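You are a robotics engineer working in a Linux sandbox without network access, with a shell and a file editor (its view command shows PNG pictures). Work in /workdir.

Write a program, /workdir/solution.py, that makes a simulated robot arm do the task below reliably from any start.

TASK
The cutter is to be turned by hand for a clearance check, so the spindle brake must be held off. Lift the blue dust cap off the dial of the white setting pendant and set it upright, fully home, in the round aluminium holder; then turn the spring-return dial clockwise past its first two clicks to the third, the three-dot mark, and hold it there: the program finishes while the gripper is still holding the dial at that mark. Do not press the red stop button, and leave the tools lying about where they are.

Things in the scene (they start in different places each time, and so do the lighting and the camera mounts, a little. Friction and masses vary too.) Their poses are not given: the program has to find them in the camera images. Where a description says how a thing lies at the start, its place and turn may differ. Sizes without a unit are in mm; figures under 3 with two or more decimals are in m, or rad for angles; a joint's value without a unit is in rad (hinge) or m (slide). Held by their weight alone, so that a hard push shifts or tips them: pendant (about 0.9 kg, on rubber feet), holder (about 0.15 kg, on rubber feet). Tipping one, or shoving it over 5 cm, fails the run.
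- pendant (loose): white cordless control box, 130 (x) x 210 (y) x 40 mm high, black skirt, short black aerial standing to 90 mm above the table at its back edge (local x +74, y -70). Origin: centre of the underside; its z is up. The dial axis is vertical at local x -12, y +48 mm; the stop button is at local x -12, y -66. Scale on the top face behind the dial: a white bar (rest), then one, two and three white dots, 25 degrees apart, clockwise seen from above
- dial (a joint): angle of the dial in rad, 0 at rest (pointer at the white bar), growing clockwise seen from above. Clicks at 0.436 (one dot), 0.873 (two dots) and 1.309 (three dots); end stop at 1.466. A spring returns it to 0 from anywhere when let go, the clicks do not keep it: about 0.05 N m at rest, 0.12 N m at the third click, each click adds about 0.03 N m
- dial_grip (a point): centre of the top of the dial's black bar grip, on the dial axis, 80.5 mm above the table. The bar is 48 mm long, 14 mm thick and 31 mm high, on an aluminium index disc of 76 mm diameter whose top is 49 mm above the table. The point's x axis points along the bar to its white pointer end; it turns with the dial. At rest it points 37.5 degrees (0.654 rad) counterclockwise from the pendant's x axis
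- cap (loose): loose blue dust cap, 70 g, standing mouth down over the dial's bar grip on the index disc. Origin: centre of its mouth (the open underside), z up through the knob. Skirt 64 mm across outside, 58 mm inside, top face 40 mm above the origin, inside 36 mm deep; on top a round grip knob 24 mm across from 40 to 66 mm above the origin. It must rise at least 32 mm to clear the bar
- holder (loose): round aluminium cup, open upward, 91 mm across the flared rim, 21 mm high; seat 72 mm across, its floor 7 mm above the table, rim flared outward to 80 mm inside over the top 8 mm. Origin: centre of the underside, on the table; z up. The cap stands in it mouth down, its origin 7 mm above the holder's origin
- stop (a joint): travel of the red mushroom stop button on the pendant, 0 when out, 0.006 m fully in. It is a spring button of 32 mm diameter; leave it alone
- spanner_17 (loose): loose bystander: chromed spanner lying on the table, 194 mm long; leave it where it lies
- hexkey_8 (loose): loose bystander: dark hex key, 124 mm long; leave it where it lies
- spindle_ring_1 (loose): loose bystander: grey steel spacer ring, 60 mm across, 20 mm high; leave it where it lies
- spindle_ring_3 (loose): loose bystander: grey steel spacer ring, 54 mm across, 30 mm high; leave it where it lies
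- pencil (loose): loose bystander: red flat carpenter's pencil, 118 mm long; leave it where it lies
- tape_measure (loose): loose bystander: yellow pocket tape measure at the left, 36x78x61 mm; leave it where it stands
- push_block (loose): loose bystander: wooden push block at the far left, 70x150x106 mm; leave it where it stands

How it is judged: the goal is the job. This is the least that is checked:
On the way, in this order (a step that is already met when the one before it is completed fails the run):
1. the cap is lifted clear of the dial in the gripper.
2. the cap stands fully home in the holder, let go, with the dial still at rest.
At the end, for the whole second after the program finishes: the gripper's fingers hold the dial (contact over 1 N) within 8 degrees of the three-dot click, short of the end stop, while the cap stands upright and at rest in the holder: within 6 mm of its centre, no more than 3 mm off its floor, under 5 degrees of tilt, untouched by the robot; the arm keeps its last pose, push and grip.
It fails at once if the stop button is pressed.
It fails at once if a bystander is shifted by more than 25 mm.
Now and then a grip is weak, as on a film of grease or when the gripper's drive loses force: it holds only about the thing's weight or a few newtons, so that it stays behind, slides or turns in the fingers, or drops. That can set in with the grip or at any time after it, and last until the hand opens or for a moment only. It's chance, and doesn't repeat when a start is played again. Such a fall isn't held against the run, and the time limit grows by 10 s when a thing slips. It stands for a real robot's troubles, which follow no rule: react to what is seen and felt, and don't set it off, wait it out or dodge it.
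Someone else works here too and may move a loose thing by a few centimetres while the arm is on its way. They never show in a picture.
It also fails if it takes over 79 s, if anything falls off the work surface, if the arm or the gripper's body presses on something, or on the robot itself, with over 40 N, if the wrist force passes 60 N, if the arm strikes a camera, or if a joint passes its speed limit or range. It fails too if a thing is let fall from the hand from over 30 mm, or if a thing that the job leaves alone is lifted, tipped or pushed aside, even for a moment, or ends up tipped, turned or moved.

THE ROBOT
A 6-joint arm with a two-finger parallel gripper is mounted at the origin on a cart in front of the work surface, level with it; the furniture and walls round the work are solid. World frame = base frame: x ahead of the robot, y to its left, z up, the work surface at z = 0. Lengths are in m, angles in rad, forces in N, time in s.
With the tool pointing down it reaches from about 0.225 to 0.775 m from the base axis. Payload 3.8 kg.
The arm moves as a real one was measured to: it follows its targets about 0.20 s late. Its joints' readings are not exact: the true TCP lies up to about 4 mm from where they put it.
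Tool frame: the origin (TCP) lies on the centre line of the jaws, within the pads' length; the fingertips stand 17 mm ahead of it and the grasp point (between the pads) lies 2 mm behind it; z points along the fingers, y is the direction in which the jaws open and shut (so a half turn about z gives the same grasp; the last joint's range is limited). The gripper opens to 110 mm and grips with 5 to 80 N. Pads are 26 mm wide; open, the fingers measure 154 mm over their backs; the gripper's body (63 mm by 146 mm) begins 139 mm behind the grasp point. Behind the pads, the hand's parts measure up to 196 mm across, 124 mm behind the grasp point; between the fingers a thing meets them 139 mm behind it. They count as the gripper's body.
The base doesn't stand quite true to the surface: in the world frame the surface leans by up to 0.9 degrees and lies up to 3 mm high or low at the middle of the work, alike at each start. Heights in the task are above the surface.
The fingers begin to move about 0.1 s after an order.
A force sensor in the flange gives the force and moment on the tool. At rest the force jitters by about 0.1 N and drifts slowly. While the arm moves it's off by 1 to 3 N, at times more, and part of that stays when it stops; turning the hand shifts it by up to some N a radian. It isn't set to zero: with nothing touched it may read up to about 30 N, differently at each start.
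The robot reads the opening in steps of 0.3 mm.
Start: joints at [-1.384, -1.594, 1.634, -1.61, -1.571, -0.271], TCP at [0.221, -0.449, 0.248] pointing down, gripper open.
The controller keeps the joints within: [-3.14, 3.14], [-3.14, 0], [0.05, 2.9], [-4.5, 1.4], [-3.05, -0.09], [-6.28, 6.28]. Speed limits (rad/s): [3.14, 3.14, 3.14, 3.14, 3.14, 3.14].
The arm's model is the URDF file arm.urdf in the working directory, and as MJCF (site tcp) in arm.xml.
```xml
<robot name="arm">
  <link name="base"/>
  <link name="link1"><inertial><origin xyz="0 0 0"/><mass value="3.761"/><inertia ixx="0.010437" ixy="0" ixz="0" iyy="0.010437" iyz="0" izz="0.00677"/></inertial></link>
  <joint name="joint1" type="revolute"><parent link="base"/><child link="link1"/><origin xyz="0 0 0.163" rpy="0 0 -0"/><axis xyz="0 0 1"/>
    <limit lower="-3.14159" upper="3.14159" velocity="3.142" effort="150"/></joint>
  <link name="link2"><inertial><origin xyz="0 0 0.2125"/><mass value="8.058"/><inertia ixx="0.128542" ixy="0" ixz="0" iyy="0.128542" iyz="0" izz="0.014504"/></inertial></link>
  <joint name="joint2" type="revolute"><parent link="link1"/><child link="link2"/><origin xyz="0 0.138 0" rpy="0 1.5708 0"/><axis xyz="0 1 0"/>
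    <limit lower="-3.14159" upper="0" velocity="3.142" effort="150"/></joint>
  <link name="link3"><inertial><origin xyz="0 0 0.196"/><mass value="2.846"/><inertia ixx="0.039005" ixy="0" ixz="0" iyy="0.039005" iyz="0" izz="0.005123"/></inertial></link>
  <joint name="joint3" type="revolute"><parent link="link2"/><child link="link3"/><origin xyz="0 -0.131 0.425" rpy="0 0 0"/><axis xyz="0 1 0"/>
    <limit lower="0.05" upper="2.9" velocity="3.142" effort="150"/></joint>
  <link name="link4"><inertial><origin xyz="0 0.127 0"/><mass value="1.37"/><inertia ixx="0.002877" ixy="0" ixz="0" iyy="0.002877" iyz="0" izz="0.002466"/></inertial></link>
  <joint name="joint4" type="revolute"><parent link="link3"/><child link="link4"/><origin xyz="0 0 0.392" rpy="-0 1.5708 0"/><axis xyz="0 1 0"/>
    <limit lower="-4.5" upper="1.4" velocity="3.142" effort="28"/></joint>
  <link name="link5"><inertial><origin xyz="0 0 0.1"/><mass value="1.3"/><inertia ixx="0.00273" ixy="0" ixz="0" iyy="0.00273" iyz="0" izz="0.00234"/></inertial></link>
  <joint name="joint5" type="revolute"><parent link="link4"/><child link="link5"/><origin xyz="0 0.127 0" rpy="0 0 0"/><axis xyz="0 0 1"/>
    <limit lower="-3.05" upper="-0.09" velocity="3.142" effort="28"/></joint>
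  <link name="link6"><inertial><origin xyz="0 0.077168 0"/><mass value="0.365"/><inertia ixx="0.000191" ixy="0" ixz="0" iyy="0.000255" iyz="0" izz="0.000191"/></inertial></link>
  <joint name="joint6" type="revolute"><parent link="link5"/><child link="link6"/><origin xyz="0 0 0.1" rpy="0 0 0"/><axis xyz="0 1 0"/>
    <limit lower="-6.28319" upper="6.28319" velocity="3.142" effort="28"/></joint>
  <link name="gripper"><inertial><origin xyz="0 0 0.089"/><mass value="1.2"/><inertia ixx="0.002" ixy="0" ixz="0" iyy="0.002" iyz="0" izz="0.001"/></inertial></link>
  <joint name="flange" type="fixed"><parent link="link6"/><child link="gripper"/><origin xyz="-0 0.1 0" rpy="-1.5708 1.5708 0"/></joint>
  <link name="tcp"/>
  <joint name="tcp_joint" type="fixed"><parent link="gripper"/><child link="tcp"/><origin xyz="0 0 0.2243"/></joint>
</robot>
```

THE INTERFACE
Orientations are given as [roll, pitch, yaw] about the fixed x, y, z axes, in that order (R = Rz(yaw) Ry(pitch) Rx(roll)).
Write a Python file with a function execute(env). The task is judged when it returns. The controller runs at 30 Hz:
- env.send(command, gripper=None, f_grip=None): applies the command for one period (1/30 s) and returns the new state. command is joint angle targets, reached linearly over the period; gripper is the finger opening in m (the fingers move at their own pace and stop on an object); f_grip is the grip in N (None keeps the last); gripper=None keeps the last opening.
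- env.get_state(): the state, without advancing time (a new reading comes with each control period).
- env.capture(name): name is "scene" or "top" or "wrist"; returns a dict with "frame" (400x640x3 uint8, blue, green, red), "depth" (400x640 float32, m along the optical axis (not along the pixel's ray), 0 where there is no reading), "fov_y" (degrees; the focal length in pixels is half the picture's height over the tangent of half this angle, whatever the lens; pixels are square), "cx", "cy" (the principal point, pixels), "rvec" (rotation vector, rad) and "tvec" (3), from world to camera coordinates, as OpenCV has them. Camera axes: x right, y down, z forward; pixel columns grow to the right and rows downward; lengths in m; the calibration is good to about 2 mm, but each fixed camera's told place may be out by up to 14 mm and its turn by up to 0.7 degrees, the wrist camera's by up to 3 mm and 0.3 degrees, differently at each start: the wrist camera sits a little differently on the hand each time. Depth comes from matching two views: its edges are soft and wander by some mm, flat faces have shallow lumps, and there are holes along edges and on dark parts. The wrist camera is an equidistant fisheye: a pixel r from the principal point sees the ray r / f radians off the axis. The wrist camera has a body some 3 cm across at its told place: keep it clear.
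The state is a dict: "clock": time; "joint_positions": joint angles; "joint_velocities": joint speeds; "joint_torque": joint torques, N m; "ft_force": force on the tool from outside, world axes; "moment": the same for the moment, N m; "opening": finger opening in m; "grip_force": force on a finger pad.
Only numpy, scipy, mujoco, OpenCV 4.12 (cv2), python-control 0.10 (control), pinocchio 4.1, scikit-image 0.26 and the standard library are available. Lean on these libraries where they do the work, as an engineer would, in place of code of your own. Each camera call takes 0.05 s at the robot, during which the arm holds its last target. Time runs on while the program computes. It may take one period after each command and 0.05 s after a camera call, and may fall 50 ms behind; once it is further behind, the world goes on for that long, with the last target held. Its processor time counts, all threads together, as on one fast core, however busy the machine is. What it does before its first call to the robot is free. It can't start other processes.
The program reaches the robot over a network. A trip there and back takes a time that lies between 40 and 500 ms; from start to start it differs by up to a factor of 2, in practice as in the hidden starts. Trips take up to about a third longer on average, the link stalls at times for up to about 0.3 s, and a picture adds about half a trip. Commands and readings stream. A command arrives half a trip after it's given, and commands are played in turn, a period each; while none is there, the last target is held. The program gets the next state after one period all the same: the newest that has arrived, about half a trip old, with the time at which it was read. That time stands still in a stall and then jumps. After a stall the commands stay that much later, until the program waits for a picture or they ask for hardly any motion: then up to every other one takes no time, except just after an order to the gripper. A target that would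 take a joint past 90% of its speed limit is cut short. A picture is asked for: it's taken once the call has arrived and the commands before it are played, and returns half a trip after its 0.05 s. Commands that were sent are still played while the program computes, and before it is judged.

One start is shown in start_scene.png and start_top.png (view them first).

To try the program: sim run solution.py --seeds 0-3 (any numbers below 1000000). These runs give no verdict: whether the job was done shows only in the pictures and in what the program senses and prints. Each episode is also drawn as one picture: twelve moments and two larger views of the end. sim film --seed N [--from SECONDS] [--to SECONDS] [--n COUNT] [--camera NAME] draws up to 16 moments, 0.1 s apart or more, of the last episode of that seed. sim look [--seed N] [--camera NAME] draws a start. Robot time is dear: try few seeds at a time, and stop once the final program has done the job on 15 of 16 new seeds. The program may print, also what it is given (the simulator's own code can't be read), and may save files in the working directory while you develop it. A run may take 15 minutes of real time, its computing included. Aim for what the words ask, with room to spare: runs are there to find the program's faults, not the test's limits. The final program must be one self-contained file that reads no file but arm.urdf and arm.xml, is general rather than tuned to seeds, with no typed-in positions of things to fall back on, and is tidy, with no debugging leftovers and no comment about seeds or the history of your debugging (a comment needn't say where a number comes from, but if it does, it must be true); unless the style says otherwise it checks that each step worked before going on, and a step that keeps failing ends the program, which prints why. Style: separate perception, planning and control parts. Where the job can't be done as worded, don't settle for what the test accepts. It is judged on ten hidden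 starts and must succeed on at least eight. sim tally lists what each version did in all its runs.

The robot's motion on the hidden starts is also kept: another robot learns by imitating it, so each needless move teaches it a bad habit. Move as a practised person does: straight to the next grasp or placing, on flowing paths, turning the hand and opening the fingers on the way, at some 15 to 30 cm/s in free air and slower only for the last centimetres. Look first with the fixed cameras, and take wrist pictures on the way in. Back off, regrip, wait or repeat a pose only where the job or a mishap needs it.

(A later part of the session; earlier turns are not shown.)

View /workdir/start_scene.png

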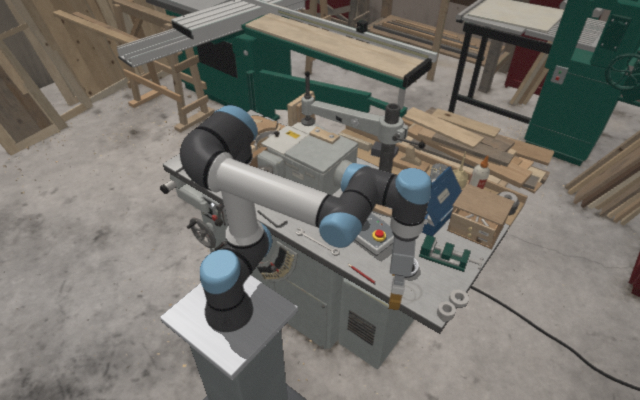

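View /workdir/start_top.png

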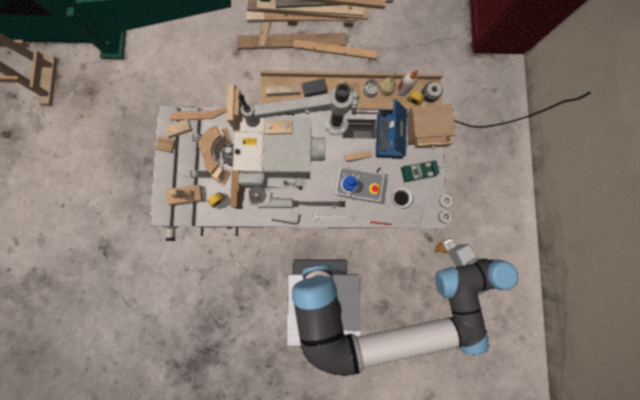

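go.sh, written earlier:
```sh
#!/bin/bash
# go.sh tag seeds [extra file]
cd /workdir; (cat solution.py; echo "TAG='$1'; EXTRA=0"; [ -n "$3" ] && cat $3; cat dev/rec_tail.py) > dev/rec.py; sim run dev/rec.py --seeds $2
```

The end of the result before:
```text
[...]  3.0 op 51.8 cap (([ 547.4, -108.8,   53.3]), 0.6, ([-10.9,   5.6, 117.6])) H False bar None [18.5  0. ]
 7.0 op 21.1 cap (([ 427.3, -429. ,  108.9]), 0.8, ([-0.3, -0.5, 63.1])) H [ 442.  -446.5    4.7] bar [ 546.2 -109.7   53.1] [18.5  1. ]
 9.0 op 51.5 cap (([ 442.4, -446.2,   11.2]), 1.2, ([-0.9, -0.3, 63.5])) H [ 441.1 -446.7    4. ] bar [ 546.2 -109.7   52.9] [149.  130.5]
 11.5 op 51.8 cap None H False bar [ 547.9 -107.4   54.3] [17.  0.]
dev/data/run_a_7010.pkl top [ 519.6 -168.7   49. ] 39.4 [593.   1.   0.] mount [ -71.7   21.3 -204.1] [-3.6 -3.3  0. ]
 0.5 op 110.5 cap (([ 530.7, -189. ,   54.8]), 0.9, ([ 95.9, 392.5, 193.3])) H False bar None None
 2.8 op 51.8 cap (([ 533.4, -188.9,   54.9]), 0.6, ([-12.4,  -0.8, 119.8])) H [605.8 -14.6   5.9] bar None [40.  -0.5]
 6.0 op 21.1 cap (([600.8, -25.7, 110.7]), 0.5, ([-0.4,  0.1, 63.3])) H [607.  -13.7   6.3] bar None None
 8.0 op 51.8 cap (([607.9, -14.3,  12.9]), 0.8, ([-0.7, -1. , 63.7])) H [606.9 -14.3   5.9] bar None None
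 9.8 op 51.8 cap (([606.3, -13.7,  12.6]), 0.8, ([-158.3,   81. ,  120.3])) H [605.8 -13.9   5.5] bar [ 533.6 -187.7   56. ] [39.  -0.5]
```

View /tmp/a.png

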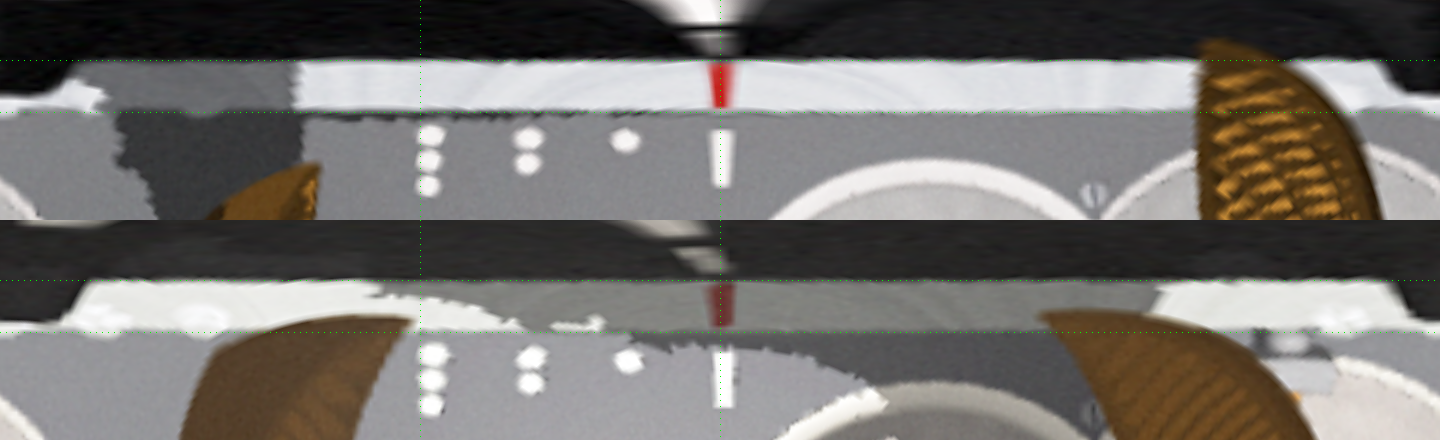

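```bash
cd /workdir; sed -i 's/^PENDANT_HEIGHT, DISC_HEIGHT, BAR_HEIGHT = 0.040/SCALE_HEIGHT, DISC_HEIGHT, BAR_HEIGHT = 0.041/; s/PENDANT_HEIGHT/SCALE_HEIGHT/g' solution.py; dev/go.sh b 3-5; python dev/off.py dev/data/run_b_* | sed 's/array//g'
```

```text
seed 3: ran (18.11 s, 0.24 s of it while the program computed)
  peaks (forces smoothed over 0.04 s; joint_speed as a share of its limit): {'wrist_N': 5.39, 'joint_speed': 0.32}; upsets: ['holder was moved 25 mm at 1.8 s']
  printed:
    done: the dial is held at 74.5 degrees
    dev/data/run_b_80667.pkl
seed 4: ran (15.23 s)
  peaks (forces smoothed over 0.04 s; joint_speed as a share of its limit): {'wrist_N': 5.37, 'joint_speed': 0.32}
  printed:
    done: the dial is held at 74.0 degrees
    dev/data/run_b_15417.pkl
seed 5: ran (15.77 s)
  peaks (forces smoothed over 0.04 s; joint_speed as a share of its limit): {'wrist_N': 5.4, 'joint_speed': 0.32}
  printed:
    done: the dial is held at 74.0 degrees
    dev/data/run_b_32360.pkl
seed 3 drawn, picture: /workdir/pics/film_7_3.png
seed 4 drawn, picture: /workdir/pics/film_7_4.png
seed 5 drawn, picture: /workdir/pics/film_7_5.png
3 run
dev/data/run_b_15417.pkl top [ 483.  -289.1   49. ] 18.0 [ 549. -143.    0.] mount [ -71.7   21.3 -204.1] [-1.8 -1.3  0. ]
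 0.7 op 110.5 cap (([ 501.2, -298.3,   51. ]), 1.5, ([ 10.9, 317.7, 197.1])) H [ 563.  -152.     2.3] bar None None
 2.8 op 51.8 cap (([ 501.8, -299.5,   51.1]), 1.1, ([-10.2,   1.1, 120.4])) H [ 564.2 -152.5    2.5] bar None [17.5  0. ]
 6.2 op 21.1 cap (([ 559.3, -163.6,  107.6]), 0.6, ([-0.6, -0.4, 63.1])) H [ 565.8 -152.4    3. ] bar None None
 8.1 op 51.5 cap (([ 566.1, -152.5,    9.8]), 0.6, ([-0.8, -0.6, 63.3])) H [ 565.4 -152.8    2.7] bar None None
 9.9 op 51.8 cap (([ 565.1, -151.5,    9.6]), 0.6, ([-96.6, 113.1, 119.5])) H [ 564.4 -152.4    2.4] bar [ 502.2 -299.2   51.5] [17.  0.]
 13.8 op 11.9 cap (([ 565. , -153.6,    9.7]), 1.6, ([ 89.6, 131.5,  64.7])) H False bar None [16. 74.]
dev/data/run_b_32360.pkl top [ 500.3 -190.4   49. ] 22.6 [561. -23.   0.] mount [ -71.7   21.3 -204.1] [-0.5 -0.5  0. ]
 0.8 op 110.5 cap (([ 507.4, -193.6,   50.1]), 1.1, ([102.1, 369.6, 198. ])) H [562.5 -24.5  -0.3] bar None None
 3.1 op 51.8 cap (([ 506.6, -192.7,   51. ]), 1.0, ([ -8.4,   4.8, 119. ])) H [564.9 -21.1   1.6] bar None [22.  1.]
 6.5 op 21.1 cap (([561.6, -30.5, 106.8]), 0.5, ([-0.7, -0.3, 63. ])) H [565.3 -20.8   2.1] bar None None
 8.5 op 51.8 cap (([566.1, -20.8,   9.5]), 1.0, ([-1.4, -0.5, 62.7])) H [565.  -21.5   2.2] bar None None
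 10.5 op 51.8 cap (([566.3, -20.4,   9. ]), 1.1, ([-110.8,  131.9,  120. ])) H [564.5 -20.3   1.5] bar [ 507.3 -193.1   51. ] [22.  0.]
 14.4 op 11.9 cap (([566.3, -21.6,   9. ]), 1.0, ([101., 151.,  65.])) H False bar [ 507.3 -193.5   51. ] [21.5 74. ]
dev/data/run_b_80667.pkl top [534.1 -95.5  49. ] 31.6 [ 473. -451.    0.] mount [ -71.7   21.3 -204.1] [-2.5 -1.3  0. ]
 0.7 op 110.5 cap (([539. , -86.6,  53.4]), 1.6, ([184.1, 445.3, 194.7])) H [ 475.7 -431.4    5.2] bar None None
 3.5 op 51.8 cap (([538.9, -86.9,  53.9]), 0.4, ([ -9.9,   3.6, 119.3])) H False bar None [31.  1.]
 7.7 op 21.1 cap (([ 477.6, -421.3,  110.2]), 0.4, ([-0.1, -0.3, 63. ])) H [ 461.9 -409.7    4.7] bar [537.4 -86.   53.2] [74.5 44. ]
 10.0 op 51.8 cap (([ 462.3, -409.7,   12.1]), 0.6, ([-0.4, -0.5, 62.6])) H [ 462.1 -409.7    4.8] bar None None
 12.6 op 51.8 cap None H False bar [539.5 -86.5  53.8] [30.  0.]
 16.7 op 11.9 cap (([ 464.9, -410.7,   10.2]), 1.5, ([-172.8, -283.8,   67. ])) H False bar [539.9 -87.1  54. ] [30.  74.5]
```

View /workdir/pics/film_7_4.png

View /tmp/w.png

```bash
cd /workdir; cat > dev/trace.py <<'E'
import sys;sys.path.insert(0,'dev')
from off import *
log,caps=pickle.load(open(sys.argv[1],'rb'));arm=Arm();ci={c[0] for c in caps}
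t0,t1,st=(float(sys.argv[2]),float(sys.argv[3]),int(sys.argv[4])) if len(sys.argv)>2 else (0,99,4)
pp=None
for i,(q,g,f,s) in enumerate(log):
    P=arm.forward(s['joint_positions']);T=arm.forward(q)
    J=np.zeros((3,6));arm.forward(s['joint_positions']);mujoco.mj_comPos(arm.model,arm.data);mujoco.mj_jacSite(arm.model,arm.data,J,None,0)
    if not t0<=s['clock']<=t1: continue
    if i in ci: print('-- picture')
    if i%st==0 or g is not None: print('%.2f'%s['clock'],T.p*1e3,P.p*1e3,'yaw %.0f'%np.degrees(heading(P.R.apply([1,0,0]))),'v %.0f'%(100*np.linalg.norm(J@s['joint_velocities'])),s['ft_force'],'%.2f'%s['moment'][2],'%.1f %.1f'%(s['opening']*1e3,s['grip_force']),'' if g is None else ('ORDER',g))
E
python dev/trace.py dev/data/run_b_15417.pkl
```

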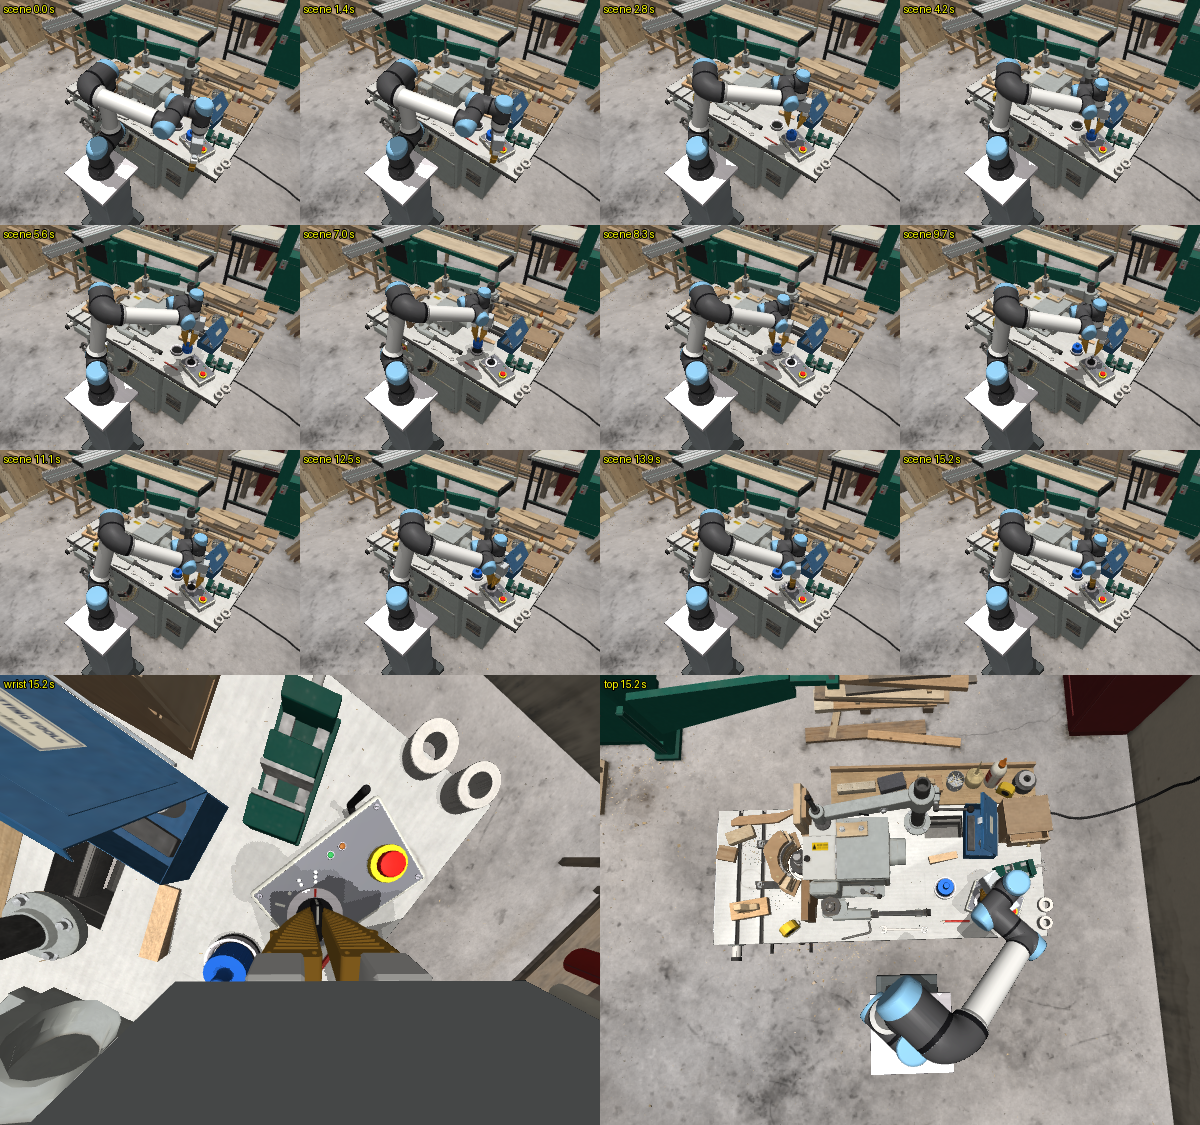

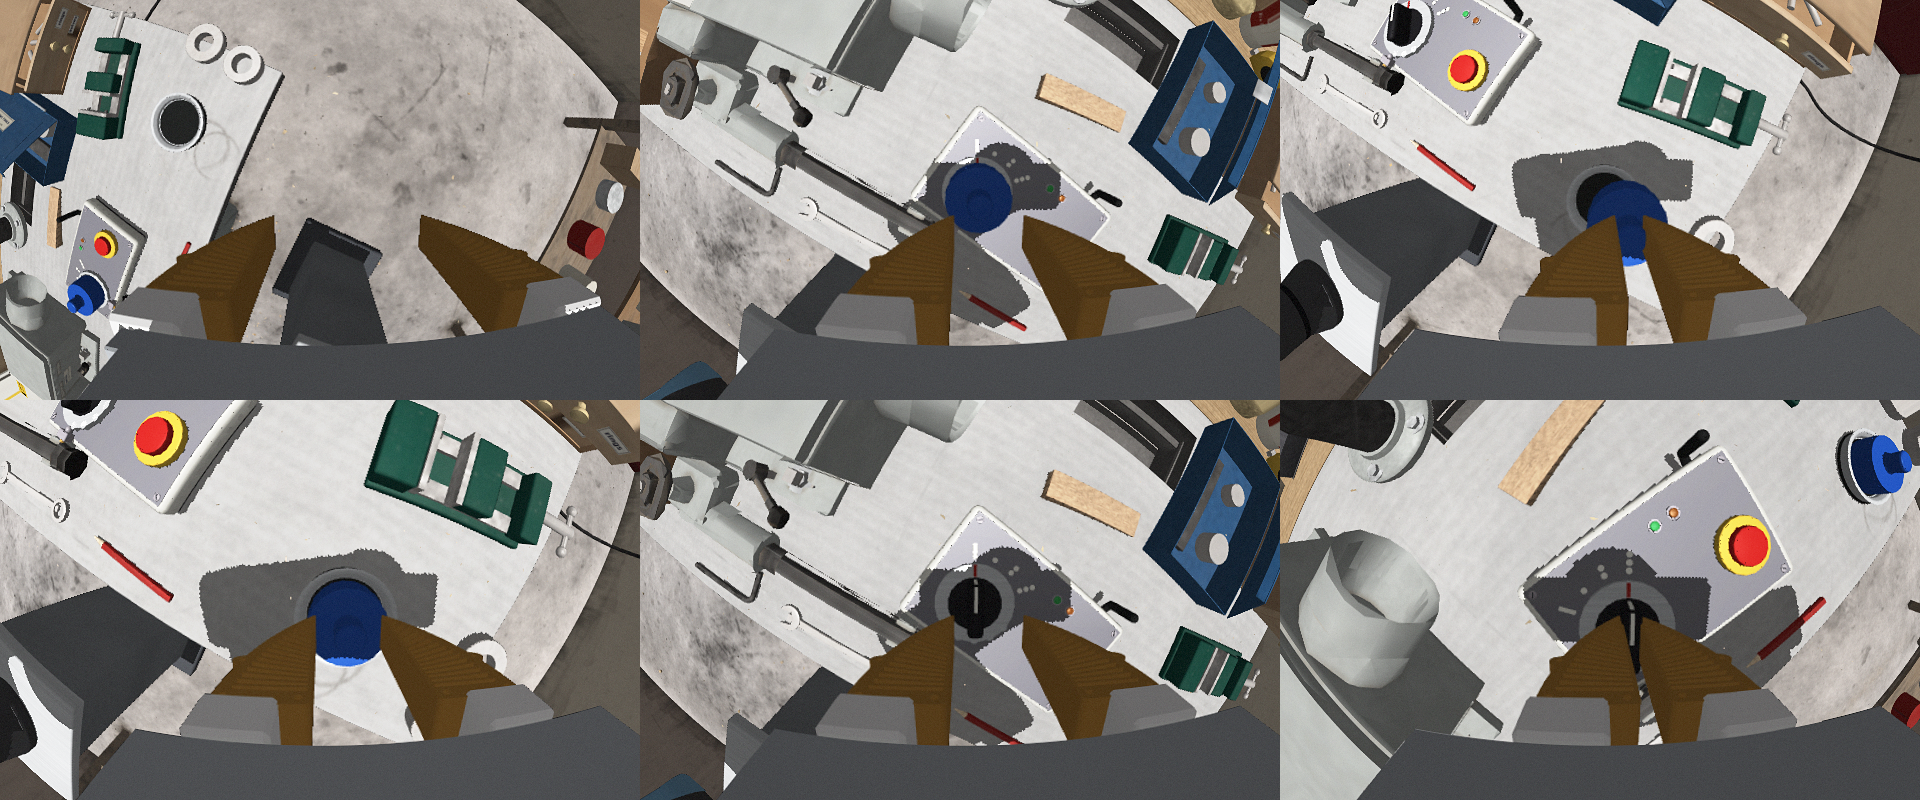

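```text
-- picture
0.76 [ 221.  -448.5  248.1] [ 221.  -448.5  248.1] yaw 116 v 0 [-6.  -0.7 -2. ] -0.04 110.5 0.0 ('ORDER', 0.052)
0.85 [ 225.2 -446.2  246.9] [ 221.  -448.5  248.1] yaw 116 v 0 [-6.2 -0.3 -1.8] -0.05 110.5 0.0 
1.03 [ 242.1 -437.2  242.2] [ 221.  -448.5  248.1] yaw 116 v 0 [-6.2 -0.4 -2.1] -0.04 110.5 0.0 
1.17 [ 270.9 -421.8  234. ] [ 222.  -448.   247.8] yaw 117 v 2 [-7.  -0.9 -1.4] -0.04 75.0 0.0 
1.27 [ 302.8 -404.6  225. ] [ 226.5 -445.6  246.5] yaw 118 v 8 [-6.8 -0.9 -1.6] -0.05 54.6 0.0 
1.43 [ 334.7 -387.5  216. ] [ 243.9 -436.5  241.6] yaw 123 v 18 [-5.3 -0.7 -1.5] -0.05 52.2 0.0 
1.50 [ 366.7 -370.4  207. ] [ 254.5 -431.   238.7] yaw 126 v 18 [-5.3 -1.3 -4.2] -0.03 52.2 0.0 
1.67 [ 398.6 -353.3  198. ] [ 285.2 -414.8  230. ] yaw 135 v 25 [-7.4 -1.  -0.7] -0.02 51.8 0.0 
1.82 [ 430.5 -336.1  189. ] [ 319.  -396.9  220.6] yaw 145 v 27 [-4.4 -0.6 -2. ] -0.01 51.8 0.0 
1.96 [ 462.2 -319.2  180. ] [ 352.5 -379.1  211.2] yaw 155 v 28 [-5.4 -2.1 -0.6] -0.00 51.8 0.0 
2.06 [ 487.7 -305.5  172.8] [ 376.3 -366.4  204.5] yaw 161 v 28 [-3.2 -1.5  0.1] -0.01 51.8 0.0 
2.23 [ 499.6 -299.1  169.5] [ 418.1 -344.   192.7] yaw 174 v 28 [-3.9 -1.6 -2. ] 0.00 51.8 0.0 
2.36 [ 501.2 -298.3  169. ] [ 447.6 -328.1  184.4] yaw -178 v 27 [-2.5 -3.1 -2.4] -0.00 51.8 0.0 
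-- picture
2.94 [ 501.2 -298.3  167.8] [ 500.7 -298.5  169.1] yaw -162 v 1 [-2.5 -0.9 -1.9] 0.00 51.8 0.0 
3.04 [ 501.1 -298.4  160.4] [ 501.  -298.3  169.1] yaw -162 v 0 [-3.1 -1.6 -2. ] 0.02 51.8 0.0 
3.18 [ 501.  -298.6  146.1] [ 501.1 -298.3  169. ] yaw -162 v 0 [-2.6 -1.4 -1.3] 0.02 51.8 0.0 
3.28 [ 500.8 -298.9  129.9] [ 501.2 -298.3  168.4] yaw -162 v 1 [-2.5 -1.6 -1.4] 0.02 51.8 0.0 
3.47 [ 500.7 -299.   118.5] [ 501.2 -298.5  162.6] yaw -162 v 6 [-1.9 -1.7 -1.5] 0.02 51.8 0.0 
3.62 [ 500.7 -299.1  114.5] [ 501.2 -298.7  149.7] yaw -162 v 10 [-2.1 -0.4 -1.4] 0.02 51.8 0.0 
3.72 [ 500.7 -299.1  114.3] [ 501.  -298.9  138.7] yaw -162 v 11 [-1.7 -1.2 -0.6] 0.01 51.8 0.0 
3.81 [ 500.7 -299.1  114.3] [ 500.9 -298.9  129.3] yaw -162 v 9 [-2.6 -2.1 -1.7] 0.01 51.8 0.0 ('ORDER', 0.0)
3.84 [ 500.7 -299.1  114.3] [ 500.8 -298.9  126.4] yaw -162 v 8 [-2.8 -1.3 -1.2] 0.01 51.8 0.0 
3.97 [ 500.7 -299.1  114.3] [ 500.7 -299.   118.7] yaw -162 v 4 [-2.5 -1.9 -2.3] 0.01 51.8 0.0 
3.97 [ 500.7 -299.1  114.3] [ 500.7 -299.   118.7] yaw -162 v 4 [-2.5 -1.9 -2.3] 0.01 51.8 0.0 
4.28 [ 500.7 -299.1  114.3] [ 500.7 -299.1  114.6] yaw -162 v 0 [-2.7 -1.5 -0.3] 0.02 21.1 25.0 
4.42 [ 500.7 -299.1  117.3] [ 500.7 -299.1  114.5] yaw -162 v 0 [-3.  -1.1  0.7] -0.01 21.1 25.0 
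4.54 [ 500.7 -299.1  132.6] [ 500.8 -299.1  114.5] yaw -162 v 0 [-3.1 -0.9  0.9] 0.01 21.1 25.0 
4.68 [ 500.8 -299.   154.9] [ 500.8 -299.1  114.5] yaw -162 v 0 [-2.8 -1.2  0.5] 0.00 21.1 25.0 
4.81 [ 503.2 -293.3  168.7] [ 500.7 -299.1  114.7] yaw -163 v 1 [-2.3 -2.2 -1.8] 0.02 21.1 25.0 
4.94 [ 511.6 -273.4  170.7] [ 500.5 -299.   118.4] yaw -163 v 6 [-2.8 -1.3 -3.8] 0.02 21.1 25.0 
5.08 [ 525.2 -241.5  170.7] [ 500.6 -299.   131.6] yaw -163 v 13 [-2.8  0.1 -3.9] 0.00 21.1 25.0 
5.15 [ 539.8 -207.1  170.7] [ 500.9 -299.   142. ] yaw -162 v 14 [-2.6  0.1 -3.1] 0.03 21.1 25.0 
5.34 [ 553.1 -175.8  170.7] [ 503.9 -292.3  163.5] yaw -163 v 12 [-3.9 -3.3 -2.3] 0.02 21.1 25.0 
5.45 [ 561.  -157.   170.7] [ 509.7 -278.7  168.1] yaw -163 v 18 [-3.8 -3.3 -3.8] 0.01 21.1 25.0 
5.62 [ 563.1 -152.2  170.7] [ 524.5 -244.5  170.2] yaw -163 v 26 [-2.1 -1.7 -2.3] -0.00 21.1 25.0 
-- picture
6.23 [ 563.1 -152.1  170.3] [ 562.5 -153.5  170.7] yaw -162 v 2 [-2.4 -1.8 -2.7] 0.01 21.1 25.0 
6.38 [ 563.3 -152.1  161.6] [ 562.9 -152.4  170.6] yaw -162 v 0 [-2.8 -2.  -2.6] 0.01 21.1 25.0 
6.49 [ 563.9 -152.2  138.2] [ 563.  -152.2  170.6] yaw -162 v 0 [-2.3 -2.  -2.2] 0.01 21.1 25.0 
6.64 [ 564.6 -152.2  110.1] [ 563.2 -152.2  168.9] yaw -162 v 4 [-2.5 -1.8 -1.5] 0.00 21.1 25.0 
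6.77 [ 565.  -152.2   90.7] [ 563.6 -152.3  159.7] yaw -162 v 12 [-2.5 -1.2 -1.9] 0.01 21.1 25.0 
6.90 [ 565.1 -152.2   82.3] [ 564.2 -152.3  139.7] yaw -162 v 18 [-1.4 -0.6 -1.5] 0.00 21.1 25.0 
7.02 [ 565.1 -152.2   76.8] [ 564.7 -152.4  118.6] yaw -162 v 18 [-1.1 -1.3 -2.4] 0.02 21.1 25.0 
7.17 [ 565.1 -152.2   73.7] [ 564.9 -152.2   96.6] yaw -162 v 11 [-2.5 -1.8 -3.2] 0.03 21.1 25.0 
7.31 [ 565.1 -152.2   73.1] [ 565.  -152.2   85. ] yaw -162 v 6 [-1.2 -1.5 -2. ] 0.02 21.1 25.0 
7.44 [ 565.1 -152.2   73.1] [ 565.1 -152.2   78.5] yaw -162 v 4 [-2.8 -1.6 -2.9] 0.01 21.1 25.0 
7.55 [ 565.1 -152.2   73.1] [ 565.  -152.1   75.3] yaw -162 v 2 [-2.3 -1.4 -2.2] 0.01 21.1 25.0 
7.58 [ 565.1 -152.2   73.1] [ 565.  -152.1   74.7] yaw -162 v 2 [-2.7 -1.4 -2.7] 0.02 21.1 25.0 ('ORDER', 0.052)
7.64 [ 565.1 -152.2   73.1] [ 565.  -152.1   73.9] yaw -162 v 1 [-2.6 -0.8 -2.3] 0.01 21.1 25.0 
-- picture
8.22 [ 565.1 -152.2   73.4] [ 565.1 -152.2   73.1] yaw -162 v 0 [-2.5 -0.9 -1.7] 0.00 51.8 0.0 
8.35 [ 565.1 -152.2   82. ] [ 565.1 -152.2   73.1] yaw -162 v 0 [-2.4 -1.4 -2. ] 0.01 51.8 0.0 
8.49 [ 565.1 -152.2  102.5] [ 565.1 -152.2   73.1] yaw -162 v 0 [-2.3 -0.9 -1.3] 0.02 51.8 0.0 
8.61 [ 564.4 -153.8  122. ] [ 565.  -152.1   74.3] yaw -162 v 3 [-2.3 -1.7 -2.7] 0.00 51.8 0.0 
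8.75 [ 559.1 -166.2  129. ] [ 565.  -152.1   83. ] yaw -162 v 9 [-2.4 -1.  -3.7] 0.03 51.8 0.0 
8.88 [ 547.5 -193.2  129.1] [ 565.2 -152.3   97.4] yaw -162 v 13 [-2.3 -1.5 -2.5] 0.01 51.8 0.0 
8.97 [ 532.9 -227.2  129.1] [ 565.  -153.   109.4] yaw -162 v 12 [-0.3 -0.4 -2. ] 0.01 51.8 0.0 
9.17 [ 518.4 -261.   129.1] [ 559.2 -166.8  125.5] yaw -162 v 15 [-2.5 -0.2  0.2] 0.02 51.8 0.0 
9.29 [ 507.2 -287.   129.1] [ 549.9 -188.7  128.1] yaw -162 v 23 [-0.8 -0.2 -1.4] 0.02 51.8 0.0 
9.43 [ 502.3 -298.3  129.1] [ 536.1 -221.5  128.9] yaw -162 v 27 [-2.9  0.3 -2.4] 0.00 51.8 0.0 
9.55 [ 501.8 -299.5  129.1] [ 524.  -249.8  129.1] yaw -162 v 26 [-1.3 -1.2 -0.2] 0.00 51.8 0.0 
-- picture
10.04 [ 501.8 -299.5  127.9] [ 502.2 -298.7  129.1] yaw -163 v 1 [-3.  -1.1 -2.1] 0.02 51.8 0.0 
10.15 [ 501.9 -299.4  120.5] [ 501.9 -299.2  129.1] yaw -163 v 0 [-2.7 -1.  -2. ] 0.02 51.8 0.0 
10.34 [ 502.  -299.4  106.2] [ 501.8 -299.5  129. ] yaw -163 v 0 [-2.3 -1.2 -1.9] 0.02 51.8 0.0 
10.47 [ 502.1 -299.3   90. ] [ 501.9 -299.5  127.3] yaw -163 v 3 [-2.6 -1.5 -1.4] 0.02 51.8 0.0 
10.60 [ 502.2 -299.2   78.6] [ 501.9 -299.5  122.3] yaw -163 v 6 [-2.3 -1.8 -1.4] 0.01 51.8 0.0 
10.70 [ 502.2 -299.2   74.7] [ 502.1 -299.5  114.7] yaw -163 v 10 [-2.1 -1.8 -1.2] -0.00 51.8 0.0 
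10.81 [ 502.2 -299.2   74.5] [ 502.1 -299.5  103.4] yaw -163 v 11 [-2.2 -2.3 -2. ] 0.01 51.8 0.0 
10.96 [ 502.2 -299.2   74.5] [ 502.1 -299.3   87.9] yaw -163 v 9 [-1.8 -1.6 -1.5] 0.02 51.8 0.0 ('ORDER', 0.0)
10.99 [ 502.2 -299.2   74.5] [ 502.1 -299.3   85.2] yaw -163 v 7 [-2.2 -0.4 -2.1] 0.01 51.8 0.0 
11.13 [ 502.2 -299.2   74.5] [ 502.1 -299.2   77.7] yaw -163 v 3 [-2.6 -1.  -1.2] 0.01 51.8 0.0 
11.28 [ 502.2 -299.2   74.5] [ 502.2 -299.2   75.3] yaw -163 v 1 [-2.8 -1.3 -0.9] 0.02 47.1 0.0 
11.39 [ 502.2 -299.2   74.5] [ 502.2 -299.2   74.7] yaw -163 v 1 [-2.7 -1.   1.8] -0.01 11.9 40.0 
11.53 [ 502.2 -299.2   74.5] [ 502.3 -299.3   74.8] yaw -163 v 0 [-3.3 -0.2  2.2] -0.01 11.9 40.0 
11.67 [ 502.2 -299.2   74.5] [ 502.3 -299.3   74.8] yaw -163 v 0 [-3.4  0.2  2.6] -0.03 11.9 40.0 
11.79 [ 502.2 -299.2   74.5] [ 502.3 -299.3   74.8] yaw -163 v 0 [-3.6 -0.2  2.9] 0.02 11.9 40.0 
11.94 [ 502.2 -299.2   74.5] [ 502.3 -299.3   74.8] yaw -164 v 0 [-3.1 -0.8  3.1] 0.10 11.9 40.0 
12.05 [ 502.2 -299.2   74.5] [ 502.3 -299.3   74.8] yaw -165 v 0 [-3.4 -1.2  2.6] 0.10 11.9 40.0 
12.19 [ 502.2 -299.2   74.5] [ 502.3 -299.3   74.8] yaw -170 v 1 [-3.5 -1.   1.8] 0.17 11.9 40.0 
12.28 [ 502.2 -299.2   74.5] [ 502.3 -299.4   74.7] yaw -175 v 0 [-3.9 -1.5  1. ] 0.11 11.9 40.0 
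12.47 [ 502.2 -299.2   74.5] [ 502.2 -299.5   74.7] yaw 175 v 0 [-4.3 -3.1  0.3] 0.12 11.9 40.0 
12.59 [ 502.2 -299.2   74.5] [ 502.2 -299.5   74.7] yaw 168 v 0 [-4.4 -2.6 -0.3] 0.12 11.9 40.0 
12.73 [ 502.2 -299.2   74.5] [ 502.2 -299.6   74.7] yaw 161 v 0 [-5.1 -3.7 -1. ] 0.15 11.9 40.0 
12.84 [ 502.2 -299.2   74.5] [ 502.1 -299.7   74.7] yaw 155 v 0 [-5.5 -4.5 -0.4] 0.10 11.9 40.0 
12.99 [ 502.2 -299.2   74.5] [ 502.1 -299.7   74.7] yaw 147 v 0 [-5.9 -4.1 -0. ] 0.13 11.9 40.0 
13.13 [ 502.2 -299.2   74.5] [ 502.  -299.6   74.6] yaw 138 v 0 [-7.9 -3.6  0. ] 0.18 11.9 40.0 
13.24 [ 502.2 -299.2   74.5] [ 502.  -299.6   74.6] yaw 133 v 0 [-9.1 -2.3  0.5] 0.15 11.9 40.0 
13.38 [ 502.2 -299.2   74.5] [ 501.9 -299.6   74.6] yaw 126 v 0 [-10.3  -1.5   1.1] 0.13 11.9 40.0
```

```bash
cd /workdir; python - <<'E'
s=open('solution.py').read()
def rep(a,b,n=1):
    global s
    assert s.count(a)==n,(a,s.count(a)); s=s.replace(a,b)
def between(a,b,new):
    global s
    i=s.index(a);j=s.index(b,i); s=s[:i]+new+s[j:]
rep('''    rest: float        # world heading of the scale's white bar
    angle: float       # clockwise from rest
''','''    rest: float        # world heading of the scale's white bar
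''')
rep("+ POINTER_AT_REST, 0.0)","+ POINTER_AT_REST)")
between('def read_dial(','def is_seated(','''def pointer_heading(view, centre):
    """The world heading of the red index line on the dial's disc, if it shows."""
    blue, green, red = view.sample(rings(centre, np.arange(0.028, 0.036, 0.001), HEADINGS)).T
    redness = np.maximum(red - green - 2 * abs(green - blue), 0) / (red + 20)
    line = ndimage.gaussian_filter1d(redness.mean(axis=1), 4, mode="wrap")
    return HEADINGS[line.argmax()] if line.max() > 0.08 else None


def scale_heading(view, centre, expected):
    """The world heading of the scale's white bar: the expected one, refined if the marks show."""
    face = centre + (SCALE_HEIGHT - DISC_HEIGHT) * UP
    grid = rings(face, np.arange(0.041, 0.061, 0.001), HEADINGS)
    white = view.sample(grid).min(axis=2)
    ground = ndimage.grey_opening(white, size=(1, 31), mode="wrap")
    marks = np.minimum((white - ground) / (ground + 20), 0.5)
    spots = [face + about_z(-click * CLICK).apply([radius, 0, 0])
             for click, radii in enumerate(SCALE_MARKS) for radius in radii]
    pattern = sum(np.exp(-(level_distance(grid, spot) / 0.003) ** 2) for spot in spots)
    match = np.fft.irfft(np.fft.rfft(marks) * np.fft.rfft(pattern).conj()).sum(axis=0) / pattern.sum()
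    match[abs(wrap(HEADINGS - expected)) > CLICK / 3] = 0
    return HEADINGS[match.argmax()] if match.max() > 0.08 else expected


def dial_at_rest(view, centre):
    pointer = pointer_heading(view, centre)
    return None if pointer is None else Dial(centre, scale_heading(view, centre, pointer))


def dial_angle(view, dial):
    """How far the dial is turned clockwise from rest, if its index line shows."""
    centre = fit_hub(view, dial.p)
    centre = dial.p if centre is None else centre
    pointer = pointer_heading(view, centre)
    return None if pointer is None else wrap(scale_heading(view, centre, dial.rest) - pointer)


def find_dial(view, expected, within):
    """The uncovered dial at rest, if enough of it shows within some distance of a place."""
    half_width, face = within + 0.05, SCALE_HEIGHT - DISC_HEIGHT
    points = view.around(expected, half_width)
    near_face = points[abs(points[:, 2] - expected[2] - face) < 0.008, 2]
    if len(near_face) < 200:
        return None
    guess, area = best_match(points, np.array([*expected[:2], commonest(near_face) - face]), half_width,
                             [(0, 0, DISC_RADIUS, 1), (0, DISC_RADIUS + 0.002, 0.05, -1),
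                              (face, 0, DISC_RADIUS - 0.001, -2),
                              (BAR_HEIGHT - DISC_HEIGHT, 0, BAR_LENGTH / 2, 1)])
    centre = fit_hub(view, guess) if area > 8e-4 else None
    return None if centre is None else dial_at_rest(view, centre)


''')
rep('''@lru_cache(maxsize=4)''','''HEADINGS = np.radians(np.arange(0, 360, 0.5))


@lru_cache(maxsize=4)''')
rep("dial.rest - dial.angle + np.pi","dial.rest + np.pi")
between('def lift_and_cross(','def dial_grasp(','''def lift_and_cross(start, goal):
    """Straight up out of whatever is round the fingers or the cap, then over to the goal."""
    height = max(goal.p[2], CROSSING_HEIGHT)
    path = Path(start).to(start.shifted(max(height - start.p[2], 0.0) * UP))
    return path.to(goal.shifted((height - goal.p[2]) * UP), overlap=0.25).to(goal, overlap=0.4)


''')
rep('''CARRY_HEIGHT = 0.105       # of the cap's mouth: above the dial's bar and the aerial
''','''CARRY_HEIGHT = 0.105       # of the cap's mouth: above the dial's bar and the aerial
CROSSING_HEIGHT = 0.12     # of the TCP: the fingertips pass over the same
''')
rep('''    return Pose(holder + HOLDER_FLOOR * UP + right.apply(hand.p - cap.p), right * hand.R)
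''','''    floor = holder + (HOLDER_FLOOR - SEATING_PRESS) * UP
    return Pose(floor + right.apply(hand.p - cap.p), right * hand.R)


def above_seat(seat):
    return seat.shifted((CARRY_HEIGHT - HOLDER_FLOOR) * UP)


def path_to_grasp(start, grasp):
    """From a look pose to a grasp; a large correction is made before the fingers go in."""
    path = Path(start)
    offset = grasp.inv() * start
    if np.hypot(*offset.p[:2]) > 0.008 or offset.R.magnitude() > 0.15:
        path.to(backed_off(grasp))
    return path.to(grasp, APPROACH_SPEED, overlap=0.3)


def path_to_seat(start, seat):
    """Down into the holder, slowly from just above its rim."""
    path = Path(start)
    if level_distance(seat.p, start.p) > 0.008:
        path.to(above_seat(seat))
    return path.to(seat.shifted(0.026 * UP), overlap=0.3).to(seat, SEATING_SPEED, overlap=0.35)
''')
rep('''CARRY_HEIGHT = 0.105 ''','''SEATING_PRESS = 0.0005
CARRY_HEIGHT = 0.105 ''')
between('    def approach(','    def open(','''    def approach(self, path, settle, trouble=lambda: False):
        """Play a path towards contact. On a bump or trouble, recoil at once and return False."""
        free = self.state["ft_force"]
        for time in np.arange(PERIOD, path.duration + settle + PERIOD, PERIOD):
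            self.step(path.at(time))
            if trouble() or np.linalg.norm(self.state["ft_force"] - free) > self.BUMP_FORCE:
                start, clear = self.target, backed_off(self.measured, 0.005)
                periods = int(np.linalg.norm(clear.p - start.p) / (self.RECOIL_SPEED * PERIOD)) + 1
                for k in range(periods):
                    self.step(start.shifted((k + 1) / periods * (clear.p - start.p)))
                return False
        return True

''')
rep('''    LAG = 0.25
''','''    RECOIL_SPEED = 0.4
    LAG = 0.25
''')
between('    def pinches(','    def picture(','''    def holds(self, width):
        # The soft pads sink in, so the opening reads a few mm less than the width.
        return (-0.007 < self.state["opening"] - width < 0.002
                and self.state["grip_force"] > 0.7 * self.grip)

    def is_empty(self):
        """Whether the closed fingers have lost what they held."""
        return self.state["opening"] < 0.014

''')
between('    def search_cap(','def execute(','''    def search_cap(self):
        """Open the hand and find the cap again, wherever it has got to."""
        robot = self.robot
        robot.open()
        robot.follow(lift_and_cross(robot.target, robot.target.shifted(0.03 * UP)))
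        if (self.update_cap(self.look(), np.inf)
                or self.update_cap(self.look_around(self.cap.p), np.inf)):
            return
        for name in ("top", "scene"):
            picture = robot.picture(name)
            for cluster in cap_clusters(View(picture, told_camera_pose(picture)), 30):
                if self.update_cap(self.look_around(cluster.mean(axis=0)), np.inf):
                    return
        for place in (self.dial.p, self.holder):
            if self.update_cap(self.look_around(place), np.inf):
                return
        raise JobError("the cap is nowhere to be seen")

    def move_cap(self):
        problem = self.grasp_cap() or self.carry_cap() or self.seat_cap() or self.release_cap()
        if problem:
            self.report(problem)
            self.search_cap()
        return not problem or is_seated(self.cap, self.holder)

    def knob_grasp(self):
        return clearest(cap_grasps(self.cap, dial_grasp(self.dial).R), self.scene, self.arm)

    def grasp_cap(self):
        robot = self.robot
        robot.open()
        robot.follow(lift_and_cross(robot.target, backed_off(self.knob_grasp())))
        view = self.look()
        if not self.update_cap(view, self.SEARCH):
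            return "the cap is not where it was"
        if abs(self.cap.p[2] - DISC_HEIGHT) < 0.015 and self.cap.tilt < np.radians(5):
            self.dial = dial_at_rest(view, self.cap.p) or self.dial
        self.update_holder(view)
        if not robot.approach(path_to_grasp(robot.target, self.knob_grasp()), settle=0.1):
            return "the fingers bumped into something on the way to the cap"
        if not robot.close_on(2 * KNOB_RADIUS, self.CAP_GRIP):
            return "no firm grip on the cap's knob"
        return None

    def carry_cap(self):
        robot = self.robot
        seat = clearest(spun(seating_pose(robot.target, self.cap, self.holder), self.holder),
                        self.scene, self.arm)
        in_hand = robot.target.inv() * self.cap
        kept = robot.follow(lift_and_cross(robot.target, above_seat(seat)), trouble=robot.is_empty)
        self.cap = robot.target * in_hand
        return None if kept else "the cap slipped out of the fingers"

    def seat_cap(self):
        robot = self.robot
        in_hand = robot.target.inv() * self.cap
        for _ in range(self.TRIES):
            view = self.look()
            seen = self.update_holder(view)
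            if not (seen or robot.is_empty()):
                view = self.look_around(self.holder)
                seen = self.update_holder(view)
            if robot.is_empty():
                return "the cap slipped out of the fingers"
            if not seen:
                self.report("the holder cannot be made out")
                continue
            self.cap = view.hand * in_hand
            self.update_cap(view, 0.04)
            in_hand = view.hand.inv() * self.cap
            seat = seating_pose(view.hand, self.cap, self.holder)
            self.cap = seat * in_hand
            if robot.approach(path_to_seat(robot.target, seat), robot.LAG, trouble=robot.is_empty):
                return None
            if robot.is_empty():
                return "the cap slipped out of the fingers"
            if robot.measured.p[2] - seat.p[2] < 0.005:
                return None
            self.report("the cap met something above the holder's floor")
            robot.follow(Path(robot.target).to(above_seat(seat)))
        raise JobError("the cap does not go into the holder")

    def release_cap(self):
        self.robot.open()
        self.robot.wait(0.15)
        view = self.look()
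        self.update_holder(view)
        if self.update_cap(view, self.SEARCH) and is_seated(self.cap, self.holder):
            return None
        return "the cap is not home in the holder"

    def set_dial(self):
        problem = self.grasp_dial() or self.turn_dial()
        if problem:
            self.report(problem)
            self.robot.open()
            self.robot.wait(0.2)
        return not problem

    def grasp_dial(self):
        robot = self.robot
        dial = (find_dial(self.look(), self.dial.p, self.SEARCH)
                or find_dial(self.look_around(self.dial.p), self.dial.p, 2 * self.SEARCH))
        if dial is None:
            return "the dial cannot be made out"
        self.dial = dial
        if not robot.approach(path_to_grasp(robot.target, dial_grasp(dial)), settle=0.1):
            robot.follow(Path(robot.target).to(backed_off(dial_grasp(dial))))
            return "the fingers bumped into something on the way to the dial"
        if not robot.close_on(BAR_THICKNESS, self.DIAL_GRIP):
            return "no firm grip on the dial's bar"
        return None

    def turn_dial(self):
        robot = self.robot
        at_rest, missing = robot.target, DIAL_GOAL
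        problem = "the dial does not follow the hand"
        for _ in range(self.TRIES):
            goal = Pose(robot.target.p, about_z(-missing) * robot.target.R)
            held = robot.follow(Path(robot.target).to(goal, turn_speed=DIAL_SPEED),
                                trouble=lambda: not robot.holds(BAR_THICKNESS))
            if held:
                robot.wait(robot.LAG)
                view = self.look()
            if not (held and robot.holds(BAR_THICKNESS)):
                problem = "the grip on the dial gave way"
                break
            angle = dial_angle(view, self.dial)
            if angle is None:
                # The bar lies flat between the pads, so it has turned as far as the hand.
                angle = (view.hand.R * at_rest.R.inv()).magnitude()
            missing = DIAL_GOAL - angle
            if abs(missing) < self.DIAL_TOLERANCE:
                self.report(f"the dial is held at the three-dot mark ({np.degrees(angle):.1f} degrees)")
                return None
            if abs(missing) > CLICK / 2:
                break
        robot.follow(Path(robot.target).to(at_rest, turn_speed=DIAL_SPEED))
        return problem


''')
between('    def run(self):','    def look(self)','''    def run(self):
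        self.survey()
        self.retry("stand the cap in the holder", self.move_cap)
        self.robot.follow(lift_and_cross(self.robot.target, backed_off(dial_grasp(self.dial))))
        self.retry("hold the dial at the three-dot mark", self.set_dial)

    def retry(self, purpose, attempt):
        if not any(attempt() for _ in range(self.TRIES)):
            raise JobError(f"could not {purpose} in {self.TRIES} tries")

    def report(self, message):
        print(f"{self.robot.state['clock']:.1f} s: {message}")

''')
rep('''class Job:
''','''class Job:
    """The steps in order. A grasp, carry, seat, release or turn returns what went wrong, or None."""
''')
open('solution.py','w').write(s)
s=open('dev/off.py').read()
rep("read_dial(v,k.p)","dial_at_rest(v,k.p)");rep("dd=read_dial(v,d.p)","dd=dial_angle(v,d)");rep("dd and np.degrees([dd.rest,dd.angle])","np.degrees([d.rest,np.nan if dd is None else dd])")
rep("if j>1 else None","if j>1 and s['opening']>.04 else None")
open('dev/off.py','w').write(s)
E
python dev/off.py dev/data/run_b_* | sed 's/array//g' | cut -c1-220 && dev/go.sh c 10-17
```

```text
dev/data/run_b_15417.pkl top [ 483.  -289.1   49. ] 18.0 [ 549. -143.    0.] mount [ -71.7   21.3 -204.1] [-1.8 -1.3  0. ]
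 0.7 op 110.5 cap (([ 501.2, -298.3,   51. ]), 1.5, ([ 10.9, 317.7, 197.1])) H [ 563.  -152.     2.3] bar None [18. nan]
 2.8 op 51.8 cap (([ 501.8, -299.5,   51.1]), 1.1, ([-10.2,   1.1, 120.4])) H [ 564.2 -152.5    2.5] bar None [17.5 -5. ]
 6.2 op 21.1 cap (([ 559.3, -163.6,  107.6]), 0.6, ([-0.6, -0.4, 63.1])) H [ 565.8 -152.4    3. ] bar None [17.5  nan]
 8.1 op 51.5 cap (([ 566.1, -152.5,    9.8]), 0.6, ([-0.8, -0.6, 63.3])) H [ 565.4 -152.8    2.7] bar None [17.5  nan]
 9.9 op 51.8 cap (([ 565.1, -151.5,    9.6]), 0.6, ([-96.6, 113.1, 119.5])) H [ 564.4 -152.4    2.4] bar [ 502.2 -299.2   51.5] [17.  -0.5]
 13.8 op 11.9 cap (([ 565. , -153.6,    9.7]), 1.6, ([ 89.6, 131.5,  64.7])) H False bar None [17. 74.]
dev/data/run_b_32360.pkl top [ 500.3 -190.4   49. ] 22.6 [561. -23.   0.] mount [ -71.7   21.3 -204.1] [-0.5 -0.5  0. ]
 0.8 op 110.5 cap (([ 507.4, -193.6,   50.1]), 1.1, ([102.1, 369.6, 198. ])) H [562.5 -24.5  -0.3] bar None [22.6  nan]
 3.1 op 51.8 cap (([ 506.6, -192.7,   51. ]), 1.0, ([ -8.4,   4.8, 119. ])) H [564.9 -21.1   1.6] bar None [22. -4.]
 6.5 op 21.1 cap (([561.6, -30.5, 106.8]), 0.5, ([-0.7, -0.3, 63. ])) H [565.3 -20.8   2.1] bar None [22. nan]
 8.5 op 51.8 cap (([566.1, -20.8,   9.5]), 1.0, ([-1.4, -0.5, 62.7])) H [565.  -21.5   2.2] bar None [22. nan]
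 10.5 op 51.8 cap (([566.3, -20.4,   9. ]), 1.1, ([-110.8,  131.9,  120. ])) H [564.5 -20.3   1.5] bar [ 507.3 -193.1   51. ] [22.  0.]
 14.4 op 11.9 cap (([566.3, -21.6,   9. ]), 1.0, ([101., 151.,  65.])) H False bar None [22.  74.5]
dev/data/run_b_80667.pkl top [534.1 -95.5  49. ] 31.6 [ 473. -451.    0.] mount [ -71.7   21.3 -204.1] [-2.5 -1.3  0. ]
 0.7 op 110.5 cap (([539. , -86.6,  53.4]), 1.6, ([184.1, 445.3, 194.7])) H [ 475.7 -431.4    5.2] bar None [31.6  nan]
 3.5 op 51.8 cap (([538.9, -86.9,  53.9]), 0.4, ([ -9.9,   3.6, 119.3])) H False bar None [31. -3.]
 7.7 op 21.1 cap (([ 477.6, -421.3,  110.2]), 0.4, ([-0.1, -0.3, 63. ])) H [ 461.9 -409.7    4.7] bar None [31.  0.]
 10.0 op 51.8 cap (([ 462.3, -409.7,   12.1]), 0.6, ([-0.4, -0.5, 62.6])) H [ 462.1 -409.7    4.8] bar None [31. nan]
 12.6 op 51.8 cap None H False bar [539.5 -86.4  53.8] [30.  0.]
 16.7 op 11.9 cap (([ 464.9, -410.7,   10.2]), 1.5, ([-172.8, -283.8,   67. ])) H False bar None [30. 74.]
seed 10: ran (15.63 s)
  peaks (forces smoothed over 0.04 s; joint_speed as a share of its limit): {'wrist_N': 5.98, 'joint_speed': 0.32}
  printed:
    14.2 s: the dial is held at the three-dot mark (73.5 degrees)
    dev/data/run_c_66981.pkl
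seed 11: ran (16.82 s, 0.11 s of it while the program computed)
  peaks (forces smoothed over 0.04 s; joint_speed as a share of its limit): {'wrist_N': 8.04, 'joint_speed': 0.32}
  printed:
    15.4 s: the dial is held at the three-dot mark (74.5 degrees)
    dev/data/run_c_36664.pkl
seed 12: ran (18.57 s, 0.06 s of it while the program computed)
  peaks (forces smoothed over 0.04 s; joint_speed as a share of its limit): {'wrist_N': 4.33, 'joint_speed': 0.32}
  printed:
    17.1 s: the dial is held at the three-dot mark (74.5 degrees)
    dev/data/run_c_55521.pkl
seed 13: ran (15.9 s)
  peaks (forces smoothed over 0.04 s; joint_speed as a share of its limit): {'wrist_N': 5.08, 'joint_speed': 0.32}; upsets: ['holder was moved 32 mm at 2.6 s']
  printed:
    14.5 s: the dial is held at the three-dot mark (74.0 degrees)
    dev/data/run_c_51746.pkl
seed 14: ran (17.17 s)
  peaks (forces smoothed over 0.04 s; joint_speed as a share of its limit): {'wrist_N': 13.31, 'joint_speed': 0.31}
  printed:
    15.8 s: the dial is held at the three-dot mark (74.5 degrees)
    dev/data/run_c_53148.pkl
seed 15: ran (16.35 s, 0.05 s of it while the program computed)
  peaks (forces smoothed over 0.04 s; joint_speed as a share of its limit): {'wrist_N': 4.91, 'joint_speed': 0.32}
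  printed:
    15.0 s: the dial is held at the three-dot mark (74.5 degrees)
    dev/data/run_c_77340.pkl
seed 16: ran (16.45 s)
  peaks (forces smoothed over 0.04 s; joint_speed as a share of its limit): {'wrist_N': 3.48, 'joint_speed': 0.32}; upsets: ['holder was moved 20 mm at 2.8 s']
  printed:
    15.0 s: the dial is held at the three-dot mark (74.0 degrees)
    dev/data/run_c_63165.pkl
seed 17: ran (16.42 s, 0.16 s of it while the program computed)
  peaks (forces smoothed over 0.04 s; joint_speed as a share of its limit): {'wrist_N': 9.2, 'joint_speed': 0.32}
  printed:
    15.0 s: the dial is held at the three-dot mark (75.0 degrees)
    dev/data/run_c_11726.pkl
seed 10 drawn, picture: /workdir/pics/film_15_10.png
seed 11 drawn, picture: /workdir/pics/film_15_11.png
seed 12 drawn, picture: /workdir/pics/film_15_12.png
seed 13 drawn, picture: /workdir/pics/film_15_13.png
seed 14 drawn, picture: /workdir/pics/film_15_14.png
seed 15 drawn, picture: /workdir/pics/film_15_15.png
seed 16 drawn, picture: /workdir/pics/film_15_16.png
seed 17 drawn, picture: /workdir/pics/film_15_17.png
8 run
```

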